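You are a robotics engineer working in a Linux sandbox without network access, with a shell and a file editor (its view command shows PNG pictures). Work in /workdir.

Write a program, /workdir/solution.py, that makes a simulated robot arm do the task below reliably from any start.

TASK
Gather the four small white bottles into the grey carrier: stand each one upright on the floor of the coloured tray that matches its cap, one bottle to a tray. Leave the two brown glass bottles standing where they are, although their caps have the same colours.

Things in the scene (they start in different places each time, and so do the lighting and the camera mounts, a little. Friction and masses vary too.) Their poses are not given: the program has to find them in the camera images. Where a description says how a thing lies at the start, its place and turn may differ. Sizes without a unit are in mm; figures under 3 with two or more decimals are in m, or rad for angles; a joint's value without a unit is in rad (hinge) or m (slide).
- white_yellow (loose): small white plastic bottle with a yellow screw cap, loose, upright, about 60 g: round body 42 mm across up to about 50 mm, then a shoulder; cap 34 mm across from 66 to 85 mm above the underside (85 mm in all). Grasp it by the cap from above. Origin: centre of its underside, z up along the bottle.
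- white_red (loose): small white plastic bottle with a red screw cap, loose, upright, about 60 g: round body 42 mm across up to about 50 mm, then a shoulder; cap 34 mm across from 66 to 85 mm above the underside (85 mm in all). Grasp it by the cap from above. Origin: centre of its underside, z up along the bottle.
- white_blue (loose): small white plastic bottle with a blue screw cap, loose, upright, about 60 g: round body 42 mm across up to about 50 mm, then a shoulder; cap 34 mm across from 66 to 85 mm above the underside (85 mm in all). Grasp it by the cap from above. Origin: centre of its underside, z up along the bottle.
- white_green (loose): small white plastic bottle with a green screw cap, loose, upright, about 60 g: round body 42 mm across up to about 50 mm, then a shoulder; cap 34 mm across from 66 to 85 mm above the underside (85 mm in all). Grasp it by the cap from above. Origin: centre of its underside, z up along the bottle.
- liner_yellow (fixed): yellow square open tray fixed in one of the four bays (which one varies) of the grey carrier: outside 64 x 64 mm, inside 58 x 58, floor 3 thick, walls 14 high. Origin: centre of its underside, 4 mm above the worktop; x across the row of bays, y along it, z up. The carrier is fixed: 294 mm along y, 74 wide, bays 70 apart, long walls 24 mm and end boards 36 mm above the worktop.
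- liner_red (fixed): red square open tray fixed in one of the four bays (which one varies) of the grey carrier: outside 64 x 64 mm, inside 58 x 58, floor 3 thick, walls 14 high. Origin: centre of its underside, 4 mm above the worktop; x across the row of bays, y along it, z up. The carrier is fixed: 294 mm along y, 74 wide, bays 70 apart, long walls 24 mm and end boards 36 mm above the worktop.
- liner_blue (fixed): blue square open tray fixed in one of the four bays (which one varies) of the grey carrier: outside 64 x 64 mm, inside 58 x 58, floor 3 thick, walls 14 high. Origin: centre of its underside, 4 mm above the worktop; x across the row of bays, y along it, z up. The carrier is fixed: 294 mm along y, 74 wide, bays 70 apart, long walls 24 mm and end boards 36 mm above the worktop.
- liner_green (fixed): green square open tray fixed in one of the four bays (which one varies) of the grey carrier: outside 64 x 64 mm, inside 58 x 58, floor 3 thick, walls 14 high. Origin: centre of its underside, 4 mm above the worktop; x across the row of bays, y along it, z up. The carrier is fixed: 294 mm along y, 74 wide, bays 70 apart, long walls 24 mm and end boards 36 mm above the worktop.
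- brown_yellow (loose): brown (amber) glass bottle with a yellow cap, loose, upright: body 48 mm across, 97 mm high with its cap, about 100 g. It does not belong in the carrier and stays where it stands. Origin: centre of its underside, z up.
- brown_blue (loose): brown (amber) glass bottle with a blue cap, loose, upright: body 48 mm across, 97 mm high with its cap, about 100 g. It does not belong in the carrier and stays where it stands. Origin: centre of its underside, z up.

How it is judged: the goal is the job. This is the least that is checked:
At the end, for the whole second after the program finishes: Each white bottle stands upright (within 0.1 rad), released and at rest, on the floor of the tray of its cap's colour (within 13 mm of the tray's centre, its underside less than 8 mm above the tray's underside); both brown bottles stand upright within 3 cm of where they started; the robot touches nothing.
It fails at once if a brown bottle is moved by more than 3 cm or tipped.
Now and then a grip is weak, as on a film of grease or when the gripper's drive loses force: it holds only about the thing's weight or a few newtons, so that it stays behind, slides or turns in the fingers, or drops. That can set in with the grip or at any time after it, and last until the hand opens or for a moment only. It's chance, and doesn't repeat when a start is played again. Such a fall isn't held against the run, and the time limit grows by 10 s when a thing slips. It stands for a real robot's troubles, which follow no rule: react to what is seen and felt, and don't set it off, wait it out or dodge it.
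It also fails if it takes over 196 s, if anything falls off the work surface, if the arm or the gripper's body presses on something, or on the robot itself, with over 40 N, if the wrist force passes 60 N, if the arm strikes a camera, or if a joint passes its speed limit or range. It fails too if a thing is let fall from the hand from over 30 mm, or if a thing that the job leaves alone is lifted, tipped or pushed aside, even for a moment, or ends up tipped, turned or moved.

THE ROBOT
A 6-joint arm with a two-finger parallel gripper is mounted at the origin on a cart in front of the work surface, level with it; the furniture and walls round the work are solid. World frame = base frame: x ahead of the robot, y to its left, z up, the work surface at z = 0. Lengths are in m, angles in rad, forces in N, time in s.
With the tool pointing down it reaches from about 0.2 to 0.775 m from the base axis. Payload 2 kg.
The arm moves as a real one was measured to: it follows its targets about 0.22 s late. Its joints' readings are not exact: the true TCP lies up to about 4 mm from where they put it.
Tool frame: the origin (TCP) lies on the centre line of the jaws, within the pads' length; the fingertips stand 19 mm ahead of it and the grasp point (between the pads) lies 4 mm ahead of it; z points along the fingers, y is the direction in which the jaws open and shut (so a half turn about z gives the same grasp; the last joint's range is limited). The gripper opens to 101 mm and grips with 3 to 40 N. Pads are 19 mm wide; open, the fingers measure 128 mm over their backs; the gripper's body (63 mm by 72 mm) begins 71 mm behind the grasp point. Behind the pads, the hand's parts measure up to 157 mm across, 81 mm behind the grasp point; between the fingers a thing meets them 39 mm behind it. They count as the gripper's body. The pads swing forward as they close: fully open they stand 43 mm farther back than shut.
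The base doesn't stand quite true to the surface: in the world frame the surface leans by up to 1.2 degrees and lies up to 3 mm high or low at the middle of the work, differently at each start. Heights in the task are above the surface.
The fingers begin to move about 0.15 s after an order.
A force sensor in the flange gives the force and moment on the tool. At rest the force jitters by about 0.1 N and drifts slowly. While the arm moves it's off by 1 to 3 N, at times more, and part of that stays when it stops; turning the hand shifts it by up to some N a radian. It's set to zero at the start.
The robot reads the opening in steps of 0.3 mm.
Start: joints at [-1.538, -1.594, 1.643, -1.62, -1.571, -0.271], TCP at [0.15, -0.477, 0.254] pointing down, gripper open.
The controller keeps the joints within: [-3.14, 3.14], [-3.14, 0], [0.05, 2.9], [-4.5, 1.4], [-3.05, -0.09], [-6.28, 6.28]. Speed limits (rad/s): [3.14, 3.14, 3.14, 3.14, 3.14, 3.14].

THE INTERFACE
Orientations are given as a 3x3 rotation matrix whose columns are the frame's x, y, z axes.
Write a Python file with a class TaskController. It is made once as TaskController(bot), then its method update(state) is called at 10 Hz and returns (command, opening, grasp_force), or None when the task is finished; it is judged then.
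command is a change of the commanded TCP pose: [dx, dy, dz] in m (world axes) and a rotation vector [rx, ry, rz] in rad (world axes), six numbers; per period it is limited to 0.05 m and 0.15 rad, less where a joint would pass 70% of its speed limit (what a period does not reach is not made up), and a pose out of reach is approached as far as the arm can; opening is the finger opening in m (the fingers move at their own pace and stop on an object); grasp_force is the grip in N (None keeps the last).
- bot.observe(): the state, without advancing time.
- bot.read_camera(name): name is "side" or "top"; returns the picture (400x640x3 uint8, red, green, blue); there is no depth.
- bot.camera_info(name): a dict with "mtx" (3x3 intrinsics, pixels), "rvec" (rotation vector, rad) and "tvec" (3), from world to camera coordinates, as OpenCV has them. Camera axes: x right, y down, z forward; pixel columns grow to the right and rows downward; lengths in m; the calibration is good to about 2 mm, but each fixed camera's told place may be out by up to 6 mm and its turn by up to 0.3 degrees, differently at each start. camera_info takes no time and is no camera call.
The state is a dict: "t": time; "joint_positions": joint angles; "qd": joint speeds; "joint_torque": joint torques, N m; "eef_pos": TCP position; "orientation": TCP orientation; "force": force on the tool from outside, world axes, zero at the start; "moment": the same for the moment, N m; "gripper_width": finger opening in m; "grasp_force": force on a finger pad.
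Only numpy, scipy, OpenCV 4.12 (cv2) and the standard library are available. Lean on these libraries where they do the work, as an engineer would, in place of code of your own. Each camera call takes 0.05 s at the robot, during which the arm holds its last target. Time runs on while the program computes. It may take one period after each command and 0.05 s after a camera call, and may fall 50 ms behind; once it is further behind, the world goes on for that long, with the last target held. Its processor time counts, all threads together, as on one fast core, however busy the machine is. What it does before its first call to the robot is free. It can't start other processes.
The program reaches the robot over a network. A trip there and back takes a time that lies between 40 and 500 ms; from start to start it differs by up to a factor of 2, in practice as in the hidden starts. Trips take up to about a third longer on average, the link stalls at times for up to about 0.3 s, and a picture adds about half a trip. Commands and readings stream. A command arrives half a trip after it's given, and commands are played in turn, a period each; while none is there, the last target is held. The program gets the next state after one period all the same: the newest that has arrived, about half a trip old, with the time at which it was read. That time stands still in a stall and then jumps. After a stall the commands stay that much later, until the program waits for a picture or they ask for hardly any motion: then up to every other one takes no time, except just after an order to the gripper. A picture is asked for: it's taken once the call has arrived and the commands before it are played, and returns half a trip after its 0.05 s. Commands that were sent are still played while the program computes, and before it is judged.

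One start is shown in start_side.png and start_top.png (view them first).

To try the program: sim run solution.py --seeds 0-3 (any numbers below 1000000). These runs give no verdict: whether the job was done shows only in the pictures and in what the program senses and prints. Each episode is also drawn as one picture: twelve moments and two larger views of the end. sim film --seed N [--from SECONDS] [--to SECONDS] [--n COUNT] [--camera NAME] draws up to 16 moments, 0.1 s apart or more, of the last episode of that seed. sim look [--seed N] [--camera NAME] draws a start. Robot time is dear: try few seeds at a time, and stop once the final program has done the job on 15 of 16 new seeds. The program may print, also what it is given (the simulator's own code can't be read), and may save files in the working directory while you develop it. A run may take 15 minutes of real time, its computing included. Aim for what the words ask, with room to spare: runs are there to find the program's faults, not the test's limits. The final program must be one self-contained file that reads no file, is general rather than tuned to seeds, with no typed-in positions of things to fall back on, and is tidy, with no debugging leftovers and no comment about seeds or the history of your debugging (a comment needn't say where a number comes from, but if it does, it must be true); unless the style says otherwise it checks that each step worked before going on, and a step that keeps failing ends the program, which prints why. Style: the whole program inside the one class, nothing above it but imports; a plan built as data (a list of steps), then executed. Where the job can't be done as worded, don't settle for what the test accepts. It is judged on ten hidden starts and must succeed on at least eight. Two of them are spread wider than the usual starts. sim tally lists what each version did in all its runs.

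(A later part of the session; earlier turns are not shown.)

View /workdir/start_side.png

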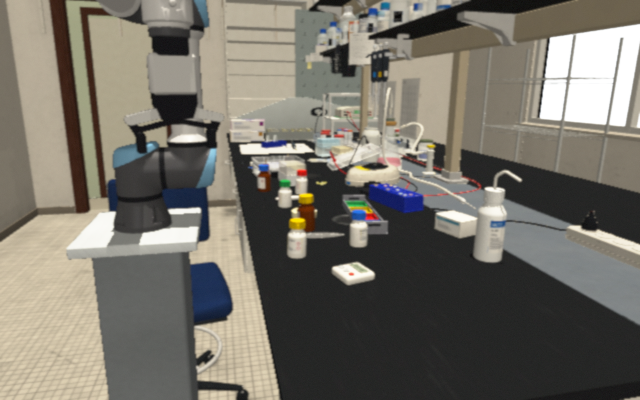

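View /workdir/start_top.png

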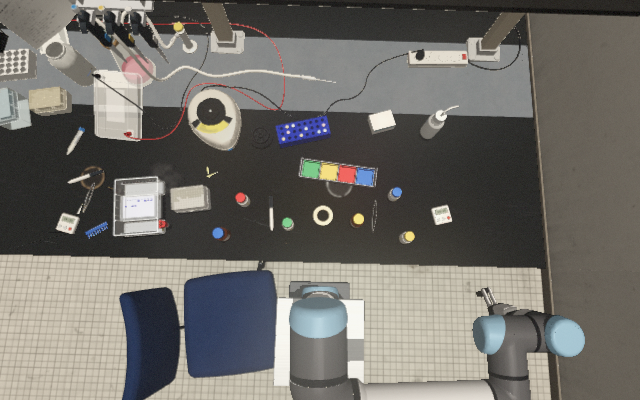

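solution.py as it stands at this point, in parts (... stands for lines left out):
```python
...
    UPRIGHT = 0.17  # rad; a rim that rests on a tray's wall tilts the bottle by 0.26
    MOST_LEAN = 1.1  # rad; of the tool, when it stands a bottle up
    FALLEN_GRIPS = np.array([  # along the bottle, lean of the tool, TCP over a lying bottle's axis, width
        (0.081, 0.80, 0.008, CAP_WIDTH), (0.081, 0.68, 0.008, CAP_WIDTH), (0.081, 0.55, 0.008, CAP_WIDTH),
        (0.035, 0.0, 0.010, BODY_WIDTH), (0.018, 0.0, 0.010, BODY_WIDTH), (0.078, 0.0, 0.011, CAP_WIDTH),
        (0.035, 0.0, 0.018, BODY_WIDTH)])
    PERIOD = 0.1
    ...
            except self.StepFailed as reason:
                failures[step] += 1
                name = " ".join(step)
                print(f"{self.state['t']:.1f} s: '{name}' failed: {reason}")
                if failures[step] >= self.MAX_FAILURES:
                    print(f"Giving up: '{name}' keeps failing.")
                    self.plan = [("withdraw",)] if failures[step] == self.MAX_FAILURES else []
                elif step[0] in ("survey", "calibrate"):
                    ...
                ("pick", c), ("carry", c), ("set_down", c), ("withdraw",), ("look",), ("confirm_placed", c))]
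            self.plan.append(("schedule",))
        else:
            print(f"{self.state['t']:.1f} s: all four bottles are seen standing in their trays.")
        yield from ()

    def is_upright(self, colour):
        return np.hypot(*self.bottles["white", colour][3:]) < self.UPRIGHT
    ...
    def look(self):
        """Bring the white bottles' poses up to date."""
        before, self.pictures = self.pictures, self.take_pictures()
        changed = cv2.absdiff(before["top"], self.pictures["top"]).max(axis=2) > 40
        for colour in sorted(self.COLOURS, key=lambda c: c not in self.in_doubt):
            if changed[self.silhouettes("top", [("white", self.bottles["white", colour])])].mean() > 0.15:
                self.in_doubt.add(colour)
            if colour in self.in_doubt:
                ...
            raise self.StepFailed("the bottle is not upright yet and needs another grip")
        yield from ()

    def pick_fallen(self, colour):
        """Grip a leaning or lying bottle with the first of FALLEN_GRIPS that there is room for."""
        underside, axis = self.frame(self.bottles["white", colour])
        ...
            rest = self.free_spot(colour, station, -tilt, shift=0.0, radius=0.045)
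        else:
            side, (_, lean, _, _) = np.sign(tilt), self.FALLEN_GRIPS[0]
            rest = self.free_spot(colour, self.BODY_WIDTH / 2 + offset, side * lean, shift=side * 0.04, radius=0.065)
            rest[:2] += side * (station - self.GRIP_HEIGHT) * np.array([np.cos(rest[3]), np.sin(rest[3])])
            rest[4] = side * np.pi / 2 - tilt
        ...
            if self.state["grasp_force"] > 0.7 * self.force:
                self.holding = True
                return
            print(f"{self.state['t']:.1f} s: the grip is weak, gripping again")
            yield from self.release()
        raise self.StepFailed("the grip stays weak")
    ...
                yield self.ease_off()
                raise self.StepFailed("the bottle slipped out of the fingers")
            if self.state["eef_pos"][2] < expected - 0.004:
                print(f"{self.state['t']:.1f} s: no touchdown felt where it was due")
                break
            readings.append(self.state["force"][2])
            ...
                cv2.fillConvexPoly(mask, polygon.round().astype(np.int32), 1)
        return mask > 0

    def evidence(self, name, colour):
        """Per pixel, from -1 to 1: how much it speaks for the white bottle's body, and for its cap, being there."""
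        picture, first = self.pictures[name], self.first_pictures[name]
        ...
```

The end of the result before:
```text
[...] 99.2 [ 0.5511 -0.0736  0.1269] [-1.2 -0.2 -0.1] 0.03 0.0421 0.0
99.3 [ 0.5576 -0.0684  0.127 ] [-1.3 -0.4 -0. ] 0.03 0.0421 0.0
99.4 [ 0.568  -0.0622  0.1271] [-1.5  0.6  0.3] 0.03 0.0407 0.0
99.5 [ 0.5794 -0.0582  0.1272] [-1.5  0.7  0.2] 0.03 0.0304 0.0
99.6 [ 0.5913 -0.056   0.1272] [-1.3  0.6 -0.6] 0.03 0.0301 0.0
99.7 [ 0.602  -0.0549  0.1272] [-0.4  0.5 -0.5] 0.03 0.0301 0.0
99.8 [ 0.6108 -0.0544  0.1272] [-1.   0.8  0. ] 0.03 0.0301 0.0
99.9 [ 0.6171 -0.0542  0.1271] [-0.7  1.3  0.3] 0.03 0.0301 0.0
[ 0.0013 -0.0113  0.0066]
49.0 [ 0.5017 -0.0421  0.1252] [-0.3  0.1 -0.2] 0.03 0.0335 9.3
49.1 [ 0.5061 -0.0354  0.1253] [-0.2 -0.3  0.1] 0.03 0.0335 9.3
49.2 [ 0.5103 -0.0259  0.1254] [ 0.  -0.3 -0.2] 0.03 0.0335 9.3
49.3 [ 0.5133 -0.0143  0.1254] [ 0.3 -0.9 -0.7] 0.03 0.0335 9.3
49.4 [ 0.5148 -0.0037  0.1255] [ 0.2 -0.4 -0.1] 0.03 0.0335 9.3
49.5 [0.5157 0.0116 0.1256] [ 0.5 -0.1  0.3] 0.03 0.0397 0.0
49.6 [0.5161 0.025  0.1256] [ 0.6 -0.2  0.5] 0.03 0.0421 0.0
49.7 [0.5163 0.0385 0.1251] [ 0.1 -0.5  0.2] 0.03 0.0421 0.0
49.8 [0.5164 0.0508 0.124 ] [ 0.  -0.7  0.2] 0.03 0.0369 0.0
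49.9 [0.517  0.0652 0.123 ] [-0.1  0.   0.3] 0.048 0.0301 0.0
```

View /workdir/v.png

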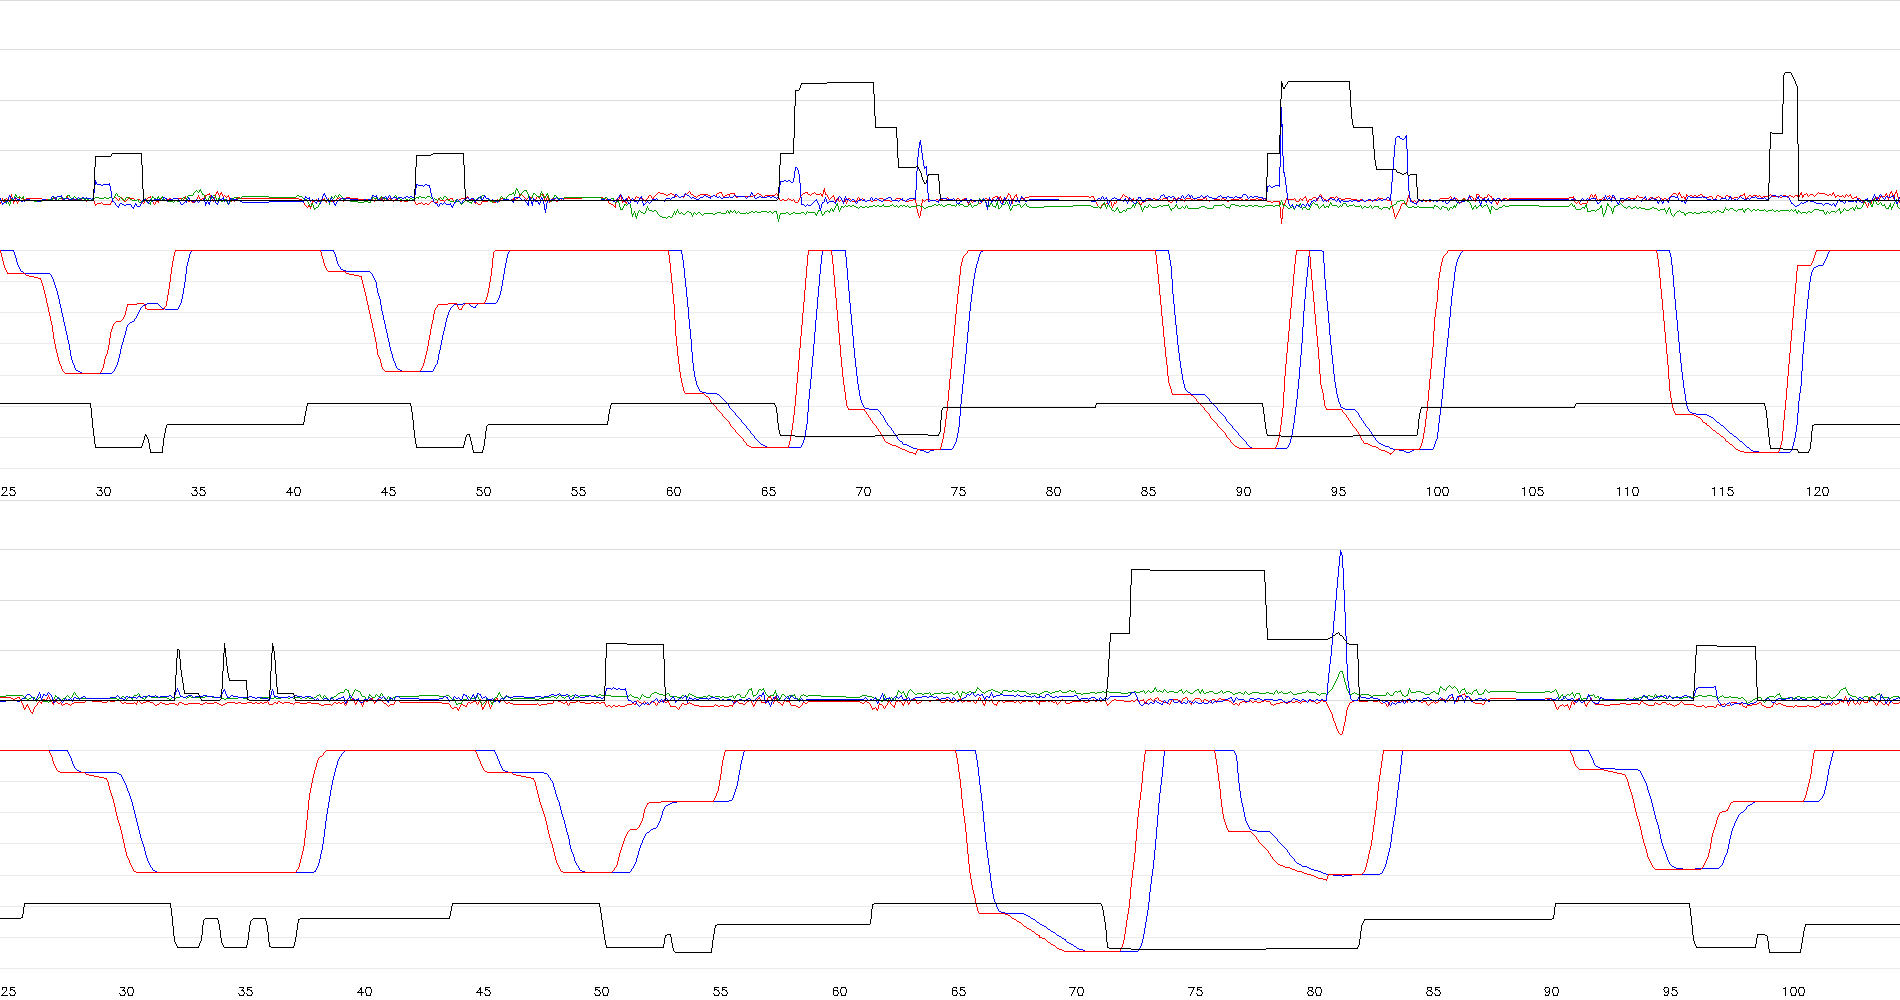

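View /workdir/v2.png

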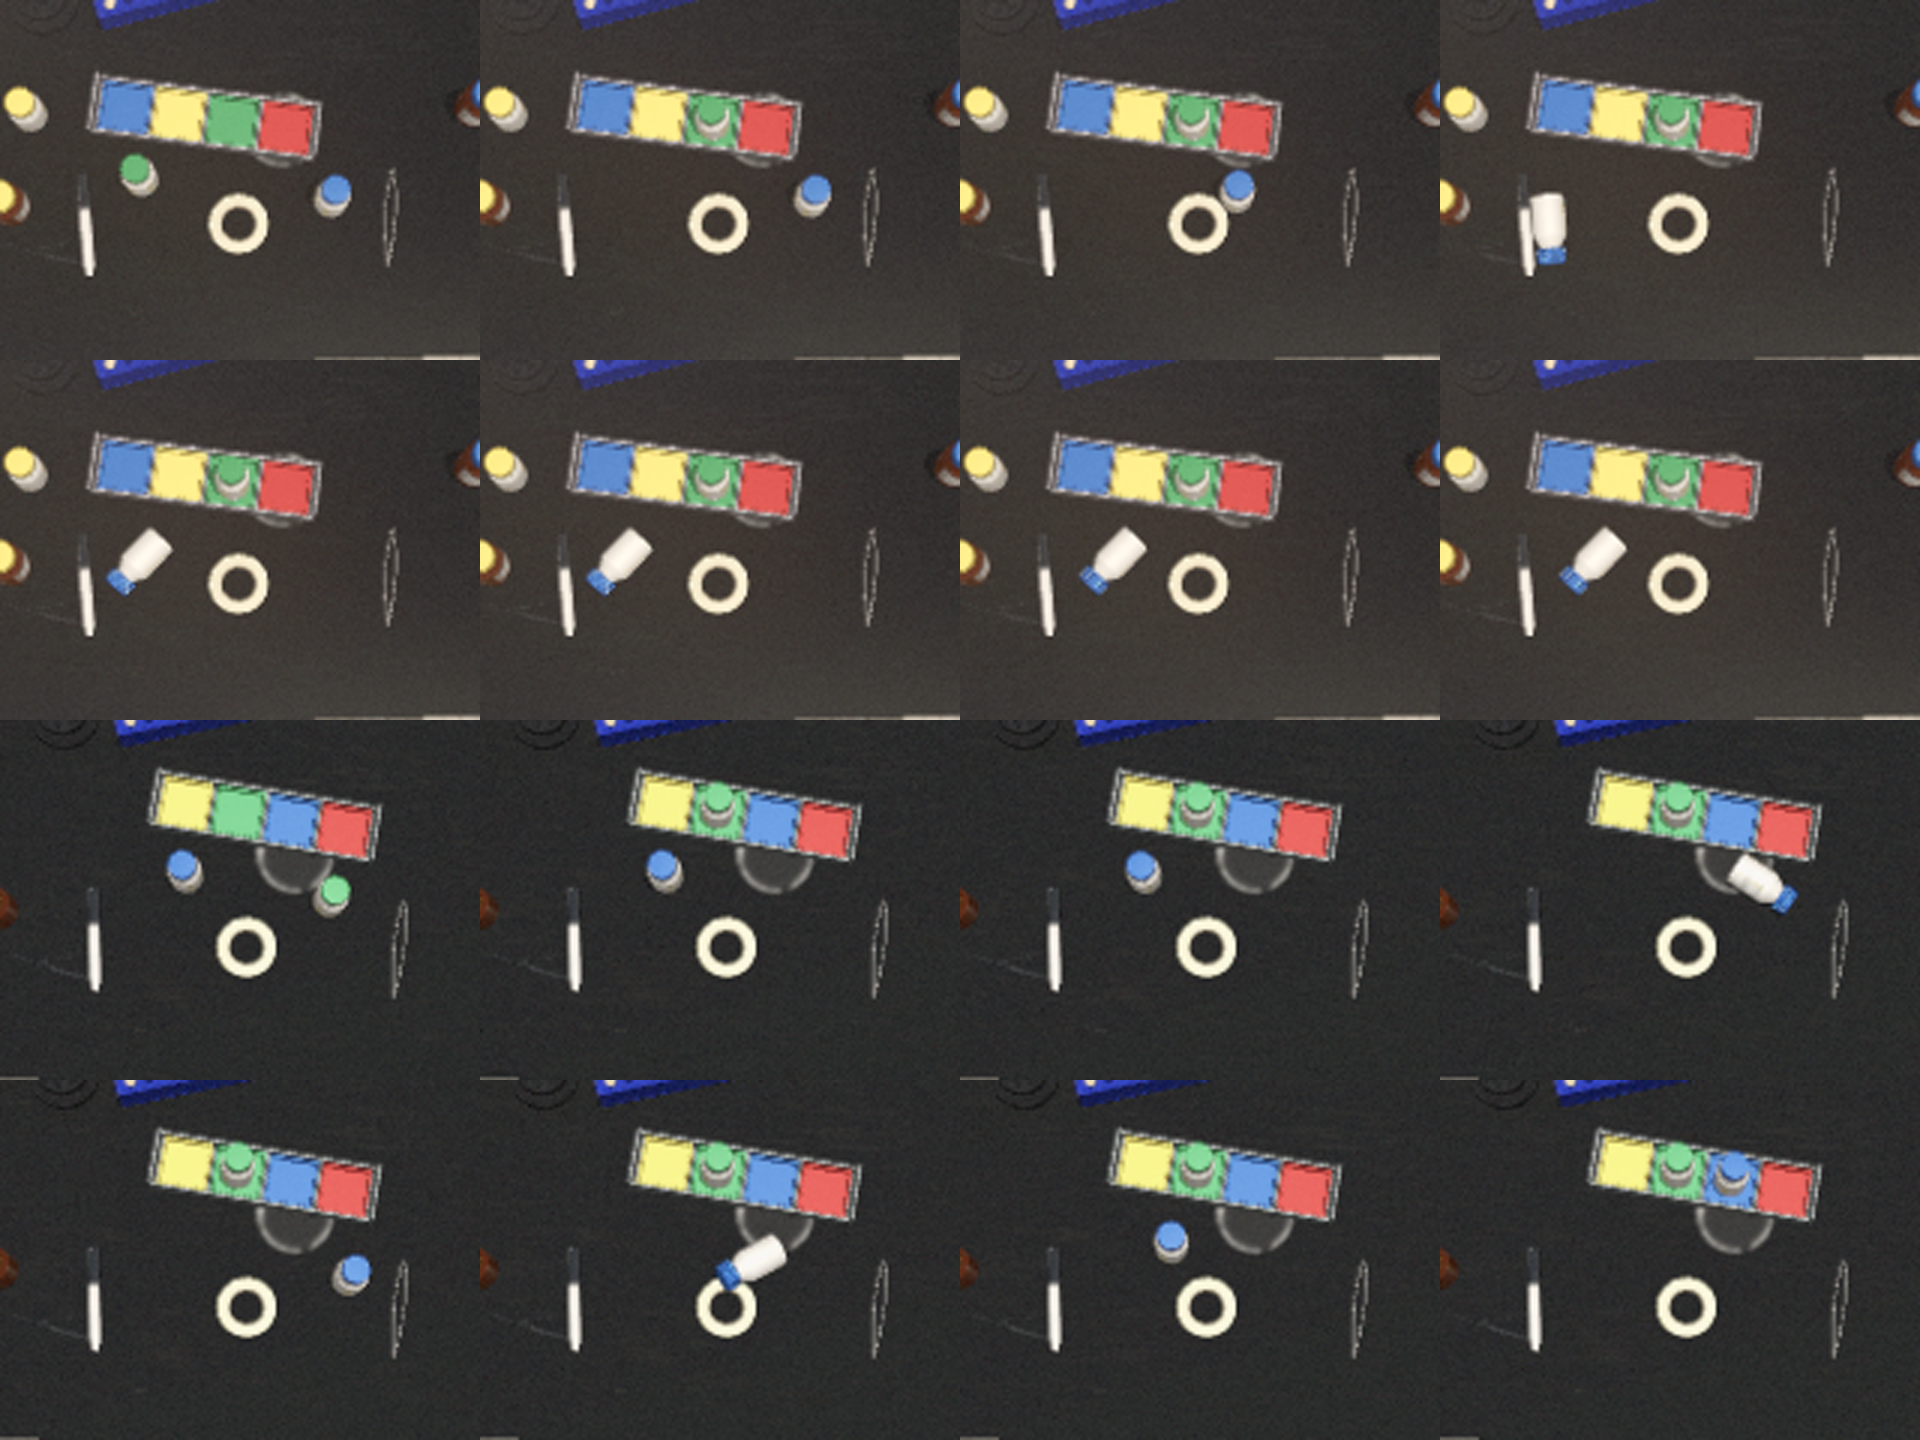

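```bash
cd /workdir; python3 - <<'E'
import re
s=open('solution.py').read()
def rep(a,b,n=1):
    global s
    assert s.count(a)==n,(a,s.count(a)); s=s.replace(a,b)
s=re.sub(r' *print\("(CONTACT|TRACK)".*\n','',s)
rep("shift=side * 0.04, radius=0.065","shift=side * 0.02, radius=0.075")
rep('''        (0.081, 0.80, 0.008, CAP_WIDTH), (0.081, 0.68, 0.008, CAP_WIDTH), (0.081, 0.55, 0.008, CAP_WIDTH),
''','''        (0.080, 0.80, 0.004, CAP_WIDTH), (0.080, 0.68, 0.004, CAP_WIDTH), (0.080, 0.55, 0.004, CAP_WIDTH),
        (0.080, 0.80, 0.008, CAP_WIDTH),
''')
rep('''            print(f"{self.state['t']:.1f} s: all four bottles are seen standing in their trays.")
        yield from ()
''','''            self.plan = [("report",)]
        yield from ()

    def note(self, text):
        print(f"{self.state['t']:.1f} s: {text}")
''')
rep('''print(f"{self.state['t']:.1f} s: '{name}' failed: {reason}")''','''self.note(f"'{name}' failed: {reason}")''')
rep('''print(f"Giving up: '{name}' keeps failing.")''','''self.note(f"giving up, because '{name}' keeps failing")''')
rep('''print(f"{self.state['t']:.1f} s: the grip is weak, gripping again")''','''self.note("the grip is weak, gripping again")''')
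rep('''print(f"{self.state['t']:.1f} s: no touchdown felt where it was due")''','''self.note("no touchdown felt where it was due")''')
rep('''        changed = cv2.absdiff(before["top"], self.pictures["top"]).max(axis=2) > 40
''','')
rep('''changed[self.silhouettes("top", [("white", self.bottles["white", colour])])].mean() > 0.15:''','''self.looks_changed("white", colour, before):''')
rep('''    def evidence(self''','''    def looks_changed(self, kind, colour, before):
        changed = cv2.absdiff(before["top"], self.pictures["top"]).max(axis=2) > 40
        return changed[self.silhouettes("top", [(kind, self.bottles[kind, colour])])].mean() > 0.15

    def evidence(self''')
rep('''    def pick_fallen(self''','''    def report(self):
        gaps = [f"{c} {1000 * np.linalg.norm(self.bottles['white', c][:2] - self.trays[c]):.0f}" for c in self.COLOURS]
        self.note(f"all four bottles stand in their trays; mm off centre: {', '.join(gaps)}")
        for colour in self.BROWN_CAPS:
            if self.looks_changed("brown", colour, self.first_pictures):
                self.note(f"the brown bottle with the {colour} cap seems to have been moved")
        yield from ()

    def pick_fallen(self''')
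open('solution.py','w').write(s)
E
awk 'length>120{print FILENAME":"FNR": "length}' solution.py; cat solution.py
```

```text
solution.py:437: 121
solution.py:459: 121
solution.py:477: 127
solution.py:672: 122
solution.py:716: 122
solution.py:746: 122
import collections
import itertools

import cv2
import numpy as np
from scipy import ndimage, optimize, sparse
from scipy.spatial.transform import Rotation


class TaskController:
    """Stands four white bottles in the trays that match their caps.

    The plan is a list of steps, (method name, arguments...). Each step is a generator of
    commands that raises StepFailed if its check does not pass; the scene is then looked at
    again and the rest of the plan is built anew.

    A tool pose is (x, y, z, yaw, lean): the tool leans from the vertical towards its yaw,
    and the jaws close level, across that direction.
    A bottle pose is (x, y, lift, tilt x, tilt y): the place of its middle, the height of its
    lowest point above the surface, and the angle and direction in which its cap end leans.
    """

    COLOURS = ("yellow", "red", "blue", "green")
    BROWN_CAPS = ("yellow", "blue")
    CAMERAS = ("top", "side")
    HUES = {"yellow": (54, 16), "red": (0, 11), "blue": (212, 13), "green": (135, 25)}  # middle, spread; degrees

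    # Lengths are in m; heights are above the work surface.
    SHAPES = {  # (height, radius) along the body and along the cap
        "white": (((0.0, 0.021), (0.052, 0.021), (0.066, 0.014)), ((0.066, 0.017), (0.085, 0.017))),
        "brown": (((0.0, 0.024), (0.060, 0.024), (0.077, 0.016)), ((0.077, 0.019), (0.097, 0.019)))}
    MIDDLE = 0.04  # from a bottle's underside to the point that its pose places
    CAP_WIDTH, BODY_WIDTH = 0.034, 0.042
    CAP_MIDDLE = {"white": 0.076, "brown": 0.087}
    CAP_FROM_ABOVE = {"white": 0.079, "brown": 0.090}  # centre of what the top camera sees of a cap
    TRAY_FLOOR = 0.007
    TRAY_FROM_ABOVE = 0.012
    TRAY_PITCH = 0.070
    WORK_MIDDLE = np.array([0.45, 0.0])
    REGION = ((0.27, 0.78), (-0.54, 0.54))  # the part of the bench that is searched, in x and y
    CELL = 0.006

    WRIST_CAP = (0.357, -0.004)  # the arm's light blue wrist cap: above the TCP, and outwards along the arm
    WRIST_BEHIND = 0.31
    HAND_SPHERES = np.array([  # behind the TCP, along the jaws, radius
        (0.0, 0.037, 0.013), (0.0, -0.037, 0.013), (0.035, 0.042, 0.016), (0.035, -0.042, 0.016),
        (0.07, 0.0, 0.040), (0.11, 0.0, 0.045), (0.16, 0.0, 0.045), (0.22, 0.0, 0.050), (0.30, 0.0, 0.070)])

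    GRIP_HEIGHT = 0.081  # from a bottle's underside to the TCP that grips it
    LOW_LIFT, HIGH_LIFT = 0.024, 0.044  # over bare bench and over things: a dropped bottle has not far to fall
    HOVER_HEIGHT = 0.145
    TURN_HEIGHT = 0.20
    OPEN, SHUT = 0.062, 0.030
    GRIP_FORCE, FIRM_FORCE, GENTLE_FORCE = 10.0, 25.0, 5.0
    UPRIGHT = 0.17  # rad; a rim that rests on a tray's wall tilts the bottle by 0.26
    MOST_LEAN = 1.1  # rad; of the tool, when it stands a bottle up
    FALLEN_GRIPS = np.array([  # along the bottle, lean of the tool, TCP over a lying bottle's axis, width
        (0.080, 0.80, 0.004, CAP_WIDTH), (0.080, 0.68, 0.004, CAP_WIDTH), (0.080, 0.55, 0.004, CAP_WIDTH),
        (0.080, 0.80, 0.008, CAP_WIDTH),
        (0.035, 0.0, 0.010, BODY_WIDTH), (0.018, 0.0, 0.010, BODY_WIDTH), (0.078, 0.0, 0.011, CAP_WIDTH),
        (0.035, 0.0, 0.018, BODY_WIDTH)])
    PERIOD = 0.1
    MAX_FAILURES = 4

    class StepFailed(Exception):
        """A step's check did not pass."""

    def __init__(self, bot):
        cv2.setNumThreads(1)
        self.bot = bot
        self.lenses = {name: bot.camera_info(name) for name in self.CAMERAS}
        self.mounts = {name: self.mount(name, np.zeros(6)) for name in self.CAMERAS}
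        self.surface = np.zeros(3)  # height at WORK_MIDDLE, slope in x, slope in y
        self.grid = np.stack(np.meshgrid(*(np.arange(*span, self.CELL) for span in self.REGION), indexing="ij"), -1)
        self.wrist_sightings = []
        self.bottles, self.trays = {}, {}
        self.in_doubt = set()  # colours of the bottles handled since they were last seen
        self.opening, self.force = self.OPEN, self.GRIP_FORCE
        self.holding = False
        self.least_tip_height = 0.0
        self.plan = [("survey",), ("calibrate",), ("schedule",)]
        self.script = self.execute()

    def update(self, state):
        self.state = state
        command = next(self.script, None)
        return None if command is None else (command, self.opening, self.force)

    # ---------------------------------------------------------------- plan

    def execute(self):
        self.adopt_measured_pose()
        self.home = self.pose[:3].copy()
        failures = collections.Counter()
        while self.plan:
            step = self.plan.pop(0)
            try:
                yield from getattr(self, step[0])(*step[1:])
            except self.StepFailed as reason:
                failures[step] += 1
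                name = " ".join(step)
                self.note(f"'{name}' failed: {reason}")
                if failures[step] >= self.MAX_FAILURES:
                    self.note(f"giving up, because '{name}' keeps failing")
                    self.plan = [("withdraw",)] if failures[step] == self.MAX_FAILURES else []
                elif step[0] in ("survey", "calibrate"):
                    self.plan.insert(0, step)
                else:
                    self.plan = [("withdraw",), ("look",), ("schedule",)]

    def schedule(self):
        """Plan the remaining work: fallen bottles first, then those nearest to the carrier."""
        left = [c for c in self.COLOURS if not self.is_placed(c)]
        left.sort(key=lambda c: min(np.linalg.norm(self.bottles["white", c][:2] - xy) for xy in self.trays.values()))
        fallen = [c for c in left if not self.is_upright(c)]
        if fallen:
            self.plan = [("pick_fallen", fallen[0]), ("put_aside", fallen[0]), ("withdraw",), ("look",),
                         ("confirm_upright", fallen[0]), ("schedule",)]
        elif left:
            self.plan = [step for c in left for step in (
                ("pick", c), ("carry", c), ("set_down", c), ("withdraw",), ("look",), ("confirm_placed", c))]
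            self.plan.append(("schedule",))
        else:
            self.plan = [("report",)]
        yield from ()

    def note(self, text):
        print(f"{self.state['t']:.1f} s: {text}")

    def is_upright(self, colour):
        return np.hypot(*self.bottles["white", colour][3:]) < self.UPRIGHT

    def is_placed(self, colour):
        pose = self.bottles["white", colour]
        return (self.is_upright(colour) and np.linalg.norm(pose[:2] - self.trays[colour]) < 0.012
                and pose[2] < self.TRAY_FLOOR + 0.008)

    # --------------------------------------------------------------- steps

    def survey(self):
        """Find the trays and the standing bottles in a first pair of pictures."""
        self.pictures = self.first_pictures = self.take_pictures()
        self.find_trays()
        self.find_bottles()
        self.adjust()
        whites = [("white", self.bottles["white", c]) for c in self.COLOURS]
        self.unseen_ground = {name: ndimage.binary_dilation(self.silhouettes(name, whites)) for name in self.CAMERAS}
        yield from ()

    def calibrate(self):
        """Tie the top camera to the arm where it matters most, over the carrier."""
        middle = np.mean(list(self.trays.values()), axis=0)
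        yield from self.swing(self.tool_pose(middle, self.HOVER_HEIGHT, -np.pi / 2))
        if not self.sight_wrist():
            raise self.StepFailed("the wrist is not seen in the top picture")

    def pick(self, colour):
        if not self.is_upright(colour):
            raise self.StepFailed("the bottle is not upright")
        yaw = self.free_yaw(colour)
        self.opening, self.force = self.OPEN, self.GRIP_FORCE
        lift = self.bottles["white", colour][2]
        yield from self.swing(self.tool_pose(self.cap_of(colour)[:2], self.HOVER_HEIGHT + lift, yaw))
        self.sight_wrist()
        self.in_doubt.add(colour)
        yield from self.approach([self.tool_pose(self.cap_of(colour)[:2], self.GRIP_HEIGHT + lift + gap, yaw)
                                  for gap in (0.04, 0.0)], 0.06)
        yield from self.grip(self.CAP_WIDTH)

    def carry(self, colour):
        route = self.route(colour)
        gaps = np.linalg.norm(route[:, None] - self.grid[self.relief() > 0], axis=2).min(axis=1)
        lifts = np.interp(gaps, [0.035, 0.06], [self.HIGH_LIFT, self.LOW_LIFT])
        lifts = ndimage.uniform_filter1d(ndimage.maximum_filter1d(lifts, 5), 5)
        poses = self.tool_pose(route, self.GRIP_HEIGHT + lifts, self.pose[3])
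        yield from self.move([np.r_[self.pose[:2], poses[0, 2:]]], 0.08, self.check_held)
        yield from self.move(poses, 0.14, self.check_held)
        yield from self.settle()
        self.check_held()

    def set_down(self, colour):
        yield from self.lower(self.above(self.trays[colour], self.TRAY_FLOOR + self.GRIP_HEIGHT)[2])
        self.bottles["white", colour] = np.r_[self.trays[colour], self.TRAY_FLOOR, 0, 0]

    def withdraw(self):
        """Let go, back out along the fingers and leave the cameras' view."""
        if self.holding and self.grips_something():
            yield from self.lower(self.above(self.pose[:2], self.GRIP_HEIGHT)[2])
        self.holding = False
        if np.linalg.norm(self.pose[:3] - self.home) > 0.01:
            if self.opening == self.SHUT:
                yield from self.release()
            back = self.pose + np.r_[0.04 * self.tool_axes(self.pose)[0], 0, 0]
            height = self.TURN_HEIGHT if abs(self.pose[4]) > 0.01 else self.HOVER_HEIGHT + 0.01
            clear = self.tool_pose(back[:2], height, *back[3:])
            clear[2] = max(clear[2], back[2])
            yield from self.move([back, clear, np.r_[clear[:4], 0]], 0.14)
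            yield from self.swing(np.r_[self.home, self.pose[3], 0])

    def look(self):
        """Bring the white bottles' poses up to date."""
        before, self.pictures = self.pictures, self.take_pictures()
        for colour in sorted(self.COLOURS, key=lambda c: c not in self.in_doubt):
            if self.looks_changed("white", colour, before):
                self.in_doubt.add(colour)
            if colour in self.in_doubt:
                self.track(colour)
                self.in_doubt.remove(colour)
        yield from ()

    def confirm_placed(self, colour):
        if not self.is_placed(colour):
            raise self.StepFailed("the bottle is not seen standing in its tray")
        yield from ()

    def confirm_upright(self, colour):
        if not self.is_upright(colour):
            raise self.StepFailed("the bottle is not upright yet and needs another grip")
        yield from ()

    def report(self):
        gaps = [f"{c} {1000 * np.linalg.norm(self.bottles['white', c][:2] - self.trays[c]):.0f}" for c in self.COLOURS]
        self.note(f"all four bottles stand in their trays; mm off centre: {', '.join(gaps)}")
        for colour in self.BROWN_CAPS:
            if self.looks_changed("brown", colour, self.first_pictures):
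                self.note(f"the brown bottle with the {colour} cap seems to have been moved")
        yield from ()

    def pick_fallen(self, colour):
        """Grip a leaning or lying bottle with the first of FALLEN_GRIPS that there is room for."""
        underside, axis = self.frame(self.bottles["white", colour])
        angle, yaw = np.arccos(axis[2]), np.arctan2(axis[1], axis[0])
        stations, leans, offsets, widths = self.FALLEN_GRIPS.T
        leans, offsets = np.minimum(leans, angle), offsets * np.sin(angle)
        side, yaw = (-1, yaw - np.pi) if yaw > 0 else (1, yaw)
        grasps = np.array([np.r_[underside + station * axis + [0, 0, offset], yaw, side * lean]
                           for station, lean, offset in zip(stations, leans, offsets)])
        tips = grasps[:, 2] - self.above(grasps[:, :2], 0.0)[:, 2] - 0.014 - 0.004 * np.sin(leans)
        margins = tips - np.maximum(self.height_under_fingers(grasps), self.least_tip_height)
        usable = (self.room(grasps, colour) > 0.006) & self.reachable(grasps)
        usable &= (widths == self.CAP_WIDTH) | (angle > self.MOST_LEAN)
        if not usable.any():
            raise self.StepFailed("there is no room to grip the fallen bottle")
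        best = np.argmax(np.minimum(margins, 0) - ~usable)
        grasp = grasps[best]
        self.hold = (side * (angle - leans[best]), stations[best], offsets[best])
        self.least_tip_height = tips[best] + 0.003  # if this grip fails, the next stays higher

        near = grasp + np.r_[0.035 * self.tool_axes(grasp)[0], 0, 0]
        high = self.tool_pose(near[:2], self.TURN_HEIGHT, *near[3:])
        self.opening, self.force = self.OPEN, self.GRIP_FORCE
        yield from self.swing(np.r_[high[:4], 0])
        self.in_doubt.add(colour)
        yield from self.move([high, near], 0.14)
        yield from self.settle()
        yield from self.approach([grasp], 0.015)
        yield from self.grip(widths[best])
        self.force, self.least_tip_height = self.FIRM_FORCE, 0.0
        yield from self.wait(0.2)

    def put_aside(self, colour):
        """Stand the bottle on a free spot or, if the grip is too far off its axis, lay it there for a better one."""
        tilt, station, offset = self.hold  # tilt: of the bottle when the tool points down
        if abs(tilt) <= self.MOST_LEAN:
            rest = self.free_spot(colour, station, -tilt, shift=0.0, radius=0.045)
        else:
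            side, (_, lean, _, _) = np.sign(tilt), self.FALLEN_GRIPS[0]
            rest = self.free_spot(colour, self.BODY_WIDTH / 2 + offset, side * lean, shift=side * 0.02, radius=0.075)
            rest[:2] += side * (station - self.GRIP_HEIGHT) * np.array([np.cos(rest[3]), np.sin(rest[3])])
            rest[4] = side * np.pi / 2 - tilt
        lifted = self.tool_pose(self.pose[:2], self.TURN_HEIGHT, *self.pose[3:])
        over = self.tool_pose(rest[:2], self.TURN_HEIGHT, *rest[3:])
        path = [lifted, np.r_[lifted[:4], 0], np.r_[over[:4], 0], over, rest + [0, 0, 0.025, 0, 0]]
        yield from self.move(path, 0.15, self.check_held)
        yield from self.settle()
        self.force = self.GRIP_FORCE
        yield from self.lower(rest[2])

    # -------------------------------------------------------------- motion

    def above(self, xy, height):
        """World points at a height above the surface."""
        level = self.surface[0] + (xy - self.WORK_MIDDLE) @ self.surface[1:]
        return np.concatenate([xy, np.expand_dims(level + height, -1)], axis=-1)

    def tool_pose(self, xy, height, yaw, lean=0.0):
        points = self.above(xy, height)
        return np.concatenate([points, np.broadcast_to([yaw, lean], xy.shape)], axis=-1)

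    @staticmethod
    def tool_axes(poses):
        """Unit vectors from the TCP back towards the wrist, and along the jaws."""
        yaw, lean = poses[..., 3], poses[..., 4]
< truncated lines 300-537 >
...the error in its told turn and place."""
        told = cv2.Rodrigues(self.lenses[name]["rvec"])[0]
        return cv2.Rodrigues(error[:3])[0] @ told, error[3:] - told.T @ self.lenses[name]["tvec"]

    def project(self, name, points):
        rot, eye = self.mounts[name]
        image = (points - eye) @ (self.lenses[name]["mtx"] @ rot).T
        return image[..., :2] / image[..., 2:]

    def locate(self, pixel, height):
        """Where the top camera's ray through a pixel is at a height above the surface."""
        rot, eye = self.mounts["top"]
        ray = rot.T @ np.linalg.solve(self.lenses["top"]["mtx"], np.r_[pixel, 1.0])
        drop = self.above(eye[:2], height)[2] - eye[2]
        return eye[:2] + ray[:2] * drop / (ray[2] - ray[:2] @ self.surface[1:])

    def pixel_size(self, name, point):
        rot, eye = self.mounts[name]
        return rot[2] @ (point - eye) / self.lenses[name]["mtx"][0, 0]

    def sight_wrist(self):
        """Find the wrist's cap in a new top picture, with the tool pointing down, and refine the calibration."""
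        hue, saturation, value = self.hsv(self.bot.read_camera("top"))
        mask = (np.abs(hue - 195) < 20) & (saturation > 0.1) & (saturation < 0.5) & (value > 70)
        heading = self.state["joint_positions"][0]
        up, out = self.WRIST_CAP
        point = self.pose[:3] + [out * np.cos(heading), out * np.sin(heading), up]
        size = self.pixel_size("top", point)
        for pixel, area, roundness in self.blobs(mask.astype(float), 0.5, 5):
            miss = np.linalg.norm(pixel - self.project("top", point)) * size
            if miss < 0.025 and 0.004 < area * size ** 2 < 0.0056 and roundness > 0.975:
                self.wrist_sightings.append((point, pixel))
                self.adjust()
                return True
        return False

    def adjust(self):
        """Fit the cameras' mounts and the surface to all sightings, and re-place the trays and bottles."""
        spread = np.r_[([0.002] * 3 + [0.003] * 3) * 2, 0.002, 0.01, 0.01]
        seen_at = {key: self.project("top", self.above(pose[:2], self.CAP_FROM_ABOVE[key[0]]))
                   for key, pose in self.bottles.items()}

        def residuals(x):
            *errors, self.surface = np.split(x * spread, [6, 12])
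            self.mounts = {name: self.mount(name, error) for name, error in zip(self.CAMERAS, errors)}
            misses = [self.project("top", point) - pixel for point, pixel in self.wrist_sightings]
            for kind, top, side in self.cap_sightings:
                cap = self.above(self.locate(top, self.CAP_FROM_ABOVE[kind]), self.CAP_MIDDLE[kind])
                misses.append(self.project("side", cap) - side)
            return np.r_[x, np.ravel(misses) / 0.4]

        residuals(optimize.least_squares(residuals, np.zeros(len(spread)), loss="soft_l1", f_scale=2.0, ftol=1e-3).x)
        centres = np.array([self.locate(pixel, self.TRAY_FROM_ABOVE) for pixel in self.tray_pixels])
        self.trays = dict(zip(self.COLOURS, self.fit_row(centres)))
        for key, pixel in seen_at.items():
            self.bottles[key][:2] = self.locate(pixel, self.CAP_FROM_ABOVE[key[0]])

    # ---------------------------------------------- finding things at first

    @staticmethod
    def hsv(picture):
        return cv2.split(cv2.cvtColor(picture.astype(np.float32), cv2.COLOR_RGB2HSV))

    def colour_map(self, picture, colour):
        """Chroma of the pixels that have the hue of a cap colour, zero elsewhere."""
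        hue, saturation, value = self.hsv(picture)
        middle, spread = self.HUES[colour]
        off = np.abs(hue - middle)
        return ((np.minimum(off, 360 - off) < spread) & (saturation > 0.25)) * saturation * value

    @staticmethod
    def blobs(weights, level, neck):
        """Centre, area and roundness of each patch above a level, cut apart at necks of a half-width in pixels."""
        mask = weights > level
        shallow = cv2.distanceTransform(mask.astype(np.uint8), cv2.DIST_L2, 5) <= neck
        if shallow.all():
            return []
        distance, labels = cv2.distanceTransformWithLabels(shallow.astype(np.uint8), cv2.DIST_L2, 5)
        labels *= mask & (distance < neck + 1)
        found = []
        for label, box in enumerate(ndimage.find_objects(labels), 1):
            box = tuple(slice(max(side.start - 1, 0), side.stop + 1) for side in box)
            core = labels[box] == label
            if core.sum() >= 15:
                cover = np.clip(weights[box] / np.median(weights[box][core]), 0, 1) * ndimage.binary_dilation(core)
                m = cv2.moments(cover.astype(np.float32))
                centre = np.array([m["m10"] / m["m00"] + box[1].start, m["m01"] / m["m00"] + box[0].start])
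                found.append((centre, m["m00"], m["m00"] ** 2 / (2 * np.pi * (m["mu20"] + m["mu02"]))))
        return found

    def patches(self, colour, height, least, most):
        """Pixel, place and roundness of the top picture's patches of a colour and an area in m^2."""
        found = []
        for pixel, area, roundness in self.blobs(self.colour_map(self.pictures["top"], colour), 50, 3):
            xy = self.locate(pixel, height)
            inside = all(low < value < high for value, (low, high) in zip(xy, self.REGION))
            if inside and least < area * self.pixel_size("top", self.above(xy, height)) ** 2 < most:
                found.append((pixel, xy, roundness))
        return found

    def fit_row(self, centres):
        """The four evenly spaced bays nearest to the given centres."""
        middle = centres.mean(axis=0)
        direction = np.linalg.svd(centres - middle)[2][0]
        rank = np.argsort(np.argsort(centres @ direction))
        return middle + np.outer(rank - 1.5, direction) * self.TRAY_PITCH

    def find_trays(self):
        def misfit(row):
            centres = np.array([xy for _, xy, _ in row])
            return np.abs(self.fit_row(centres) - centres).max()

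        options = [self.patches(colour, self.TRAY_FROM_ABOVE, 0.002, 0.0065) for colour in self.COLOURS]
        row = min(itertools.product(*options), key=misfit, default=None)
        if row is None or misfit(row) > 0.012:
            raise self.StepFailed("no row of four coloured trays is seen")
        self.tray_pixels = [pixel for pixel, _, _ in row]

    def find_bottles(self):
        self.cap_sightings = []
        for colour in self.COLOURS:
            kinds = ("white", "brown") if colour in self.BROWN_CAPS else ("white",)
            caps = [p for p in self.patches(colour, self.CAP_FROM_ABOVE["white"], 0.00065, 0.0017) if p[2] > 0.9]
            caps = sorted(caps, key=lambda cap: -cap[2])[:len(kinds)]
            if len(caps) < len(kinds):
                raise self.StepFailed(f"{len(caps)} of {len(kinds)} {colour} caps are seen")
            for kind, (top, _, _) in zip(kinds, sorted(caps, key=lambda cap: self.brownness(cap[1]))):
                xy = self.locate(top, self.CAP_FROM_ABOVE[kind])
                self.bottles[kind, colour] = np.r_[xy, 0, 0, 0]
                side = self.side_cap(colour, self.above(xy, self.CAP_MIDDLE[kind]))
                if side is not None:
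                    self.cap_sightings.append((kind, top, side))

    def brownness(self, xy):
        """How much more brown than white the pictures are where the body under a cap should be."""
        angles = np.linspace(0, 2 * np.pi, 24)
        ring = xy + 0.019 * np.c_[np.cos(angles), np.sin(angles)]
        body = np.vstack([self.above(ring, height) for height in (0.015, 0.035, 0.055)])
        score = 0.0
        for name in self.CAMERAS:
            u, v = self.project(name, body).T
            r, g, b = (ndimage.map_coordinates(plane, [v, u], float, order=0) for plane in cv2.split(self.pictures[name]))
            brown = (r > 1.5 * g) & (g > 1.15 * b) & (r > 40) & (r < 190)
            white = (b > 100) & (np.abs(r - b) < 0.25 * r)
            score += brown.mean() - 0.5 * white.mean()
        return score

    def side_cap(self, colour, point):
        """Pixel of a whole cap seen near a point in the side picture, or None."""
        size, expected = self.pixel_size("side", point), self.project("side", point)
        caps = [(np.linalg.norm(pixel - expected) * size, pixel)
                for pixel, area, _ in self.blobs(self.colour_map(self.pictures["side"], colour), 60, 1.5)
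                if 0.0006 < area * size ** 2 < 0.0013]
        distance, pixel = min(caps, key=lambda cap: cap[0], default=(np.inf, None))
        return pixel if distance < 0.025 else None

    # ------------------------------------------- finding moved bottles again

    def outlines(self, name, kind, pose):
        """Pixel polygons of a bottle's body and cap, each with its part's number, the nearer one last."""
        underside, axis = self.frame(pose)
        across = np.cross(axis, [0.3, 0.5, 0.81])
        across /= np.linalg.norm(across)
        angles = np.arange(12)[:, None] * np.pi / 6
        ring = np.cos(angles) * across + np.sin(angles) * np.cross(axis, across)
        parts = []
        for part, profile in enumerate(self.SHAPES[kind], 1):
            points = np.vstack([underside + height * axis + radius * ring for height, radius in profile])
            parts.append((part, cv2.convexHull(self.project(name, points).astype(np.float32))))
        return parts if (self.mounts[name][1] - underside) @ axis > 0.066 else parts[::-1]

    def silhouettes(self, name, bottles):
        mask = np.zeros(self.pictures[name].shape[:2], np.uint8)
        for kind, pose in bottles:
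            for _, polygon in self.outlines(name, kind, pose):
                cv2.fillConvexPoly(mask, polygon.round().astype(np.int32), 1)
        return mask > 0

    def looks_changed(self, kind, colour, before):
        changed = cv2.absdiff(before["top"], self.pictures["top"]).max(axis=2) > 40
        return changed[self.silhouettes("top", [(kind, self.bottles[kind, colour])])].mean() > 0.15

    def evidence(self, name, colour):
        """Per pixel, from -1 to 1: how much it speaks for the white bottle's body, and for its cap, being there."""
        picture, first = self.pictures[name], self.first_pictures[name]
        taken = self.silhouettes(name, [(key[0], pose) for key, pose in self.bottles.items() if key != ("white", colour)])
        _, saturation, value = self.hsv(picture)
        white = (saturation < 0.3) & (value > 90)
        newly_white = self.unseen_ground[name] | (cv2.absdiff(picture, first).max(axis=2) > 22)
        body = np.where(white, np.where(newly_white, 1.0, 0.1), -1.0) * ~taken
        coloured = self.colour_map(picture, colour) > 45
        newly_coloured = self.unseen_ground[name] | (self.colour_map(first, colour) < 30)
        cap = np.where(coloured, np.where(newly_coloured, 1.0, 0.5), -1.0 * ~taken)
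        if name == "side":  # the carrier's walls may hide the foot of a bottle
            corners = [self.above(end + [side, 0], height)
                       for end in self.carrier_ends() for side in (-0.037, 0.037) for height in (0.0, 0.03)]
            outline = cv2.convexHull(self.project(name, np.array(corners)).round().astype(np.int32))
            hidden = cv2.fillConvexPoly(np.zeros(body.shape, np.uint8), outline, 1) > 0
            body[hidden] = np.maximum(body[hidden], 0)
        return np.stack([body, cap]).astype(np.float32)

    def match(self, pose, evidence):
        """Evidence under a white bottle's outlines in both pictures; about 1 for a bottle in full view."""
        score = 0.0
        for name, maps in evidence.items():
            parts = self.outlines(name, "white", pose)
            u, v, width, height = cv2.boundingRect(np.vstack([polygon for _, polygon in parts]))
            window = maps[:, max(v - 1, 0):v + height + 1, max(u - 1, 0):u + width + 1]
            if window.shape[1:] != (height + 2, width + 2):
                return -1.0
            labels = np.zeros((3 * height + 6, 3 * width + 6), np.uint8)
            for part, polygon in parts:
                cv2.fillConvexPoly(labels, ((polygon - [u - 1, v - 1]) * 3 + 1).round().astype(np.int32), part)
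            size = self.pixel_size(name, np.r_[pose[:2], self.MIDDLE])
            for part, weight in ((1, 1.0), (2, 2.0)):
                cover = cv2.resize((labels == part).astype(np.float32), window.shape[:0:-1], interpolation=cv2.INTER_AREA)
                score += weight * (cover * window[part - 1]).sum() * size ** 2
        return score / 0.007

    def track(self, colour):
        """Fit a white bottle's pose to the pictures: near where it is believed to be, or else anywhere."""
        evidence = {name: self.evidence(name, colour) for name in self.CAMERAS}
        believed = self.bottles["white", colour]
        telling = {name: np.abs(maps) for name, maps in evidence.items()}

        def agreement(pose):
            return self.match(pose, evidence) / max(self.match(pose, telling), 0.35)

        def cost(pose):
            """Of poses that look alike, the lower and the more plainly upright or lying is preferred."""
            return -self.match(pose, evidence) + 2 * abs(pose[2]) + 0.08 * abs(np.sin(2 * np.hypot(*pose[3:])))

        def refine(pose):
            simplex = pose + np.vstack([np.zeros(5), np.diag([0.004, 0.004, 0.004, 0.12, 0.12])])
            return optimize.minimize(cost, pose, method="Nelder-Mead",
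                                     options={"initial_simplex": simplex, "xatol": 0.01, "fatol": 0.002, "maxfev": 200})

        best = refine(believed)
        trusted = np.linalg.norm(best.x[:2] - believed[:2]) < 0.008
        for x, y in self.likely_places(evidence["top"]):
            if trusted and agreement(best.x) > 0.7:
                break
            bounds = [(x - 0.035, x + 0.035), (y - 0.035, y + 0.035), (0, 0.028), (-1.8, 1.8), (-1.8, 1.8)]
            found = optimize.differential_evolution(cost, bounds, popsize=10, maxiter=25, polish=False, rng=0)
            best, trusted = min(best, refine(found.x), key=lambda fit: fit.fun), True
        if agreement(best.x) < 0.45:
            raise self.StepFailed(f"the {colour} bottle is not seen")
        pose = best.x
        pose[2], angle = max(pose[2], 0.0), np.hypot(*pose[3:])
        if pose[2] < 0.004 and abs(angle - np.pi / 2) < 0.15:  # lying on the bench, so lying level
            pose[2:] *= [0, np.pi / 2 / angle, np.pi / 2 / angle]
        self.bottles["white", colour] = pose

    def likely_places(self, evidence):
        """The three places where the top picture best shows a white body and a cap close together."""
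        body, cap = (cv2.GaussianBlur(np.clip(part - 0.4, 0, 1), (0, 0), 7) for part in evidence)
        u, v = np.moveaxis(self.project("top", self.above(self.grid, self.MIDDLE)), -1, 0)
        both = ndimage.map_coordinates((body + 0.005) * cap, [v, u], order=1)
        peaks = both == ndimage.maximum_filter(both, 9)
        return self.grid[peaks][np.argsort(-both[peaks])[:3]]
```

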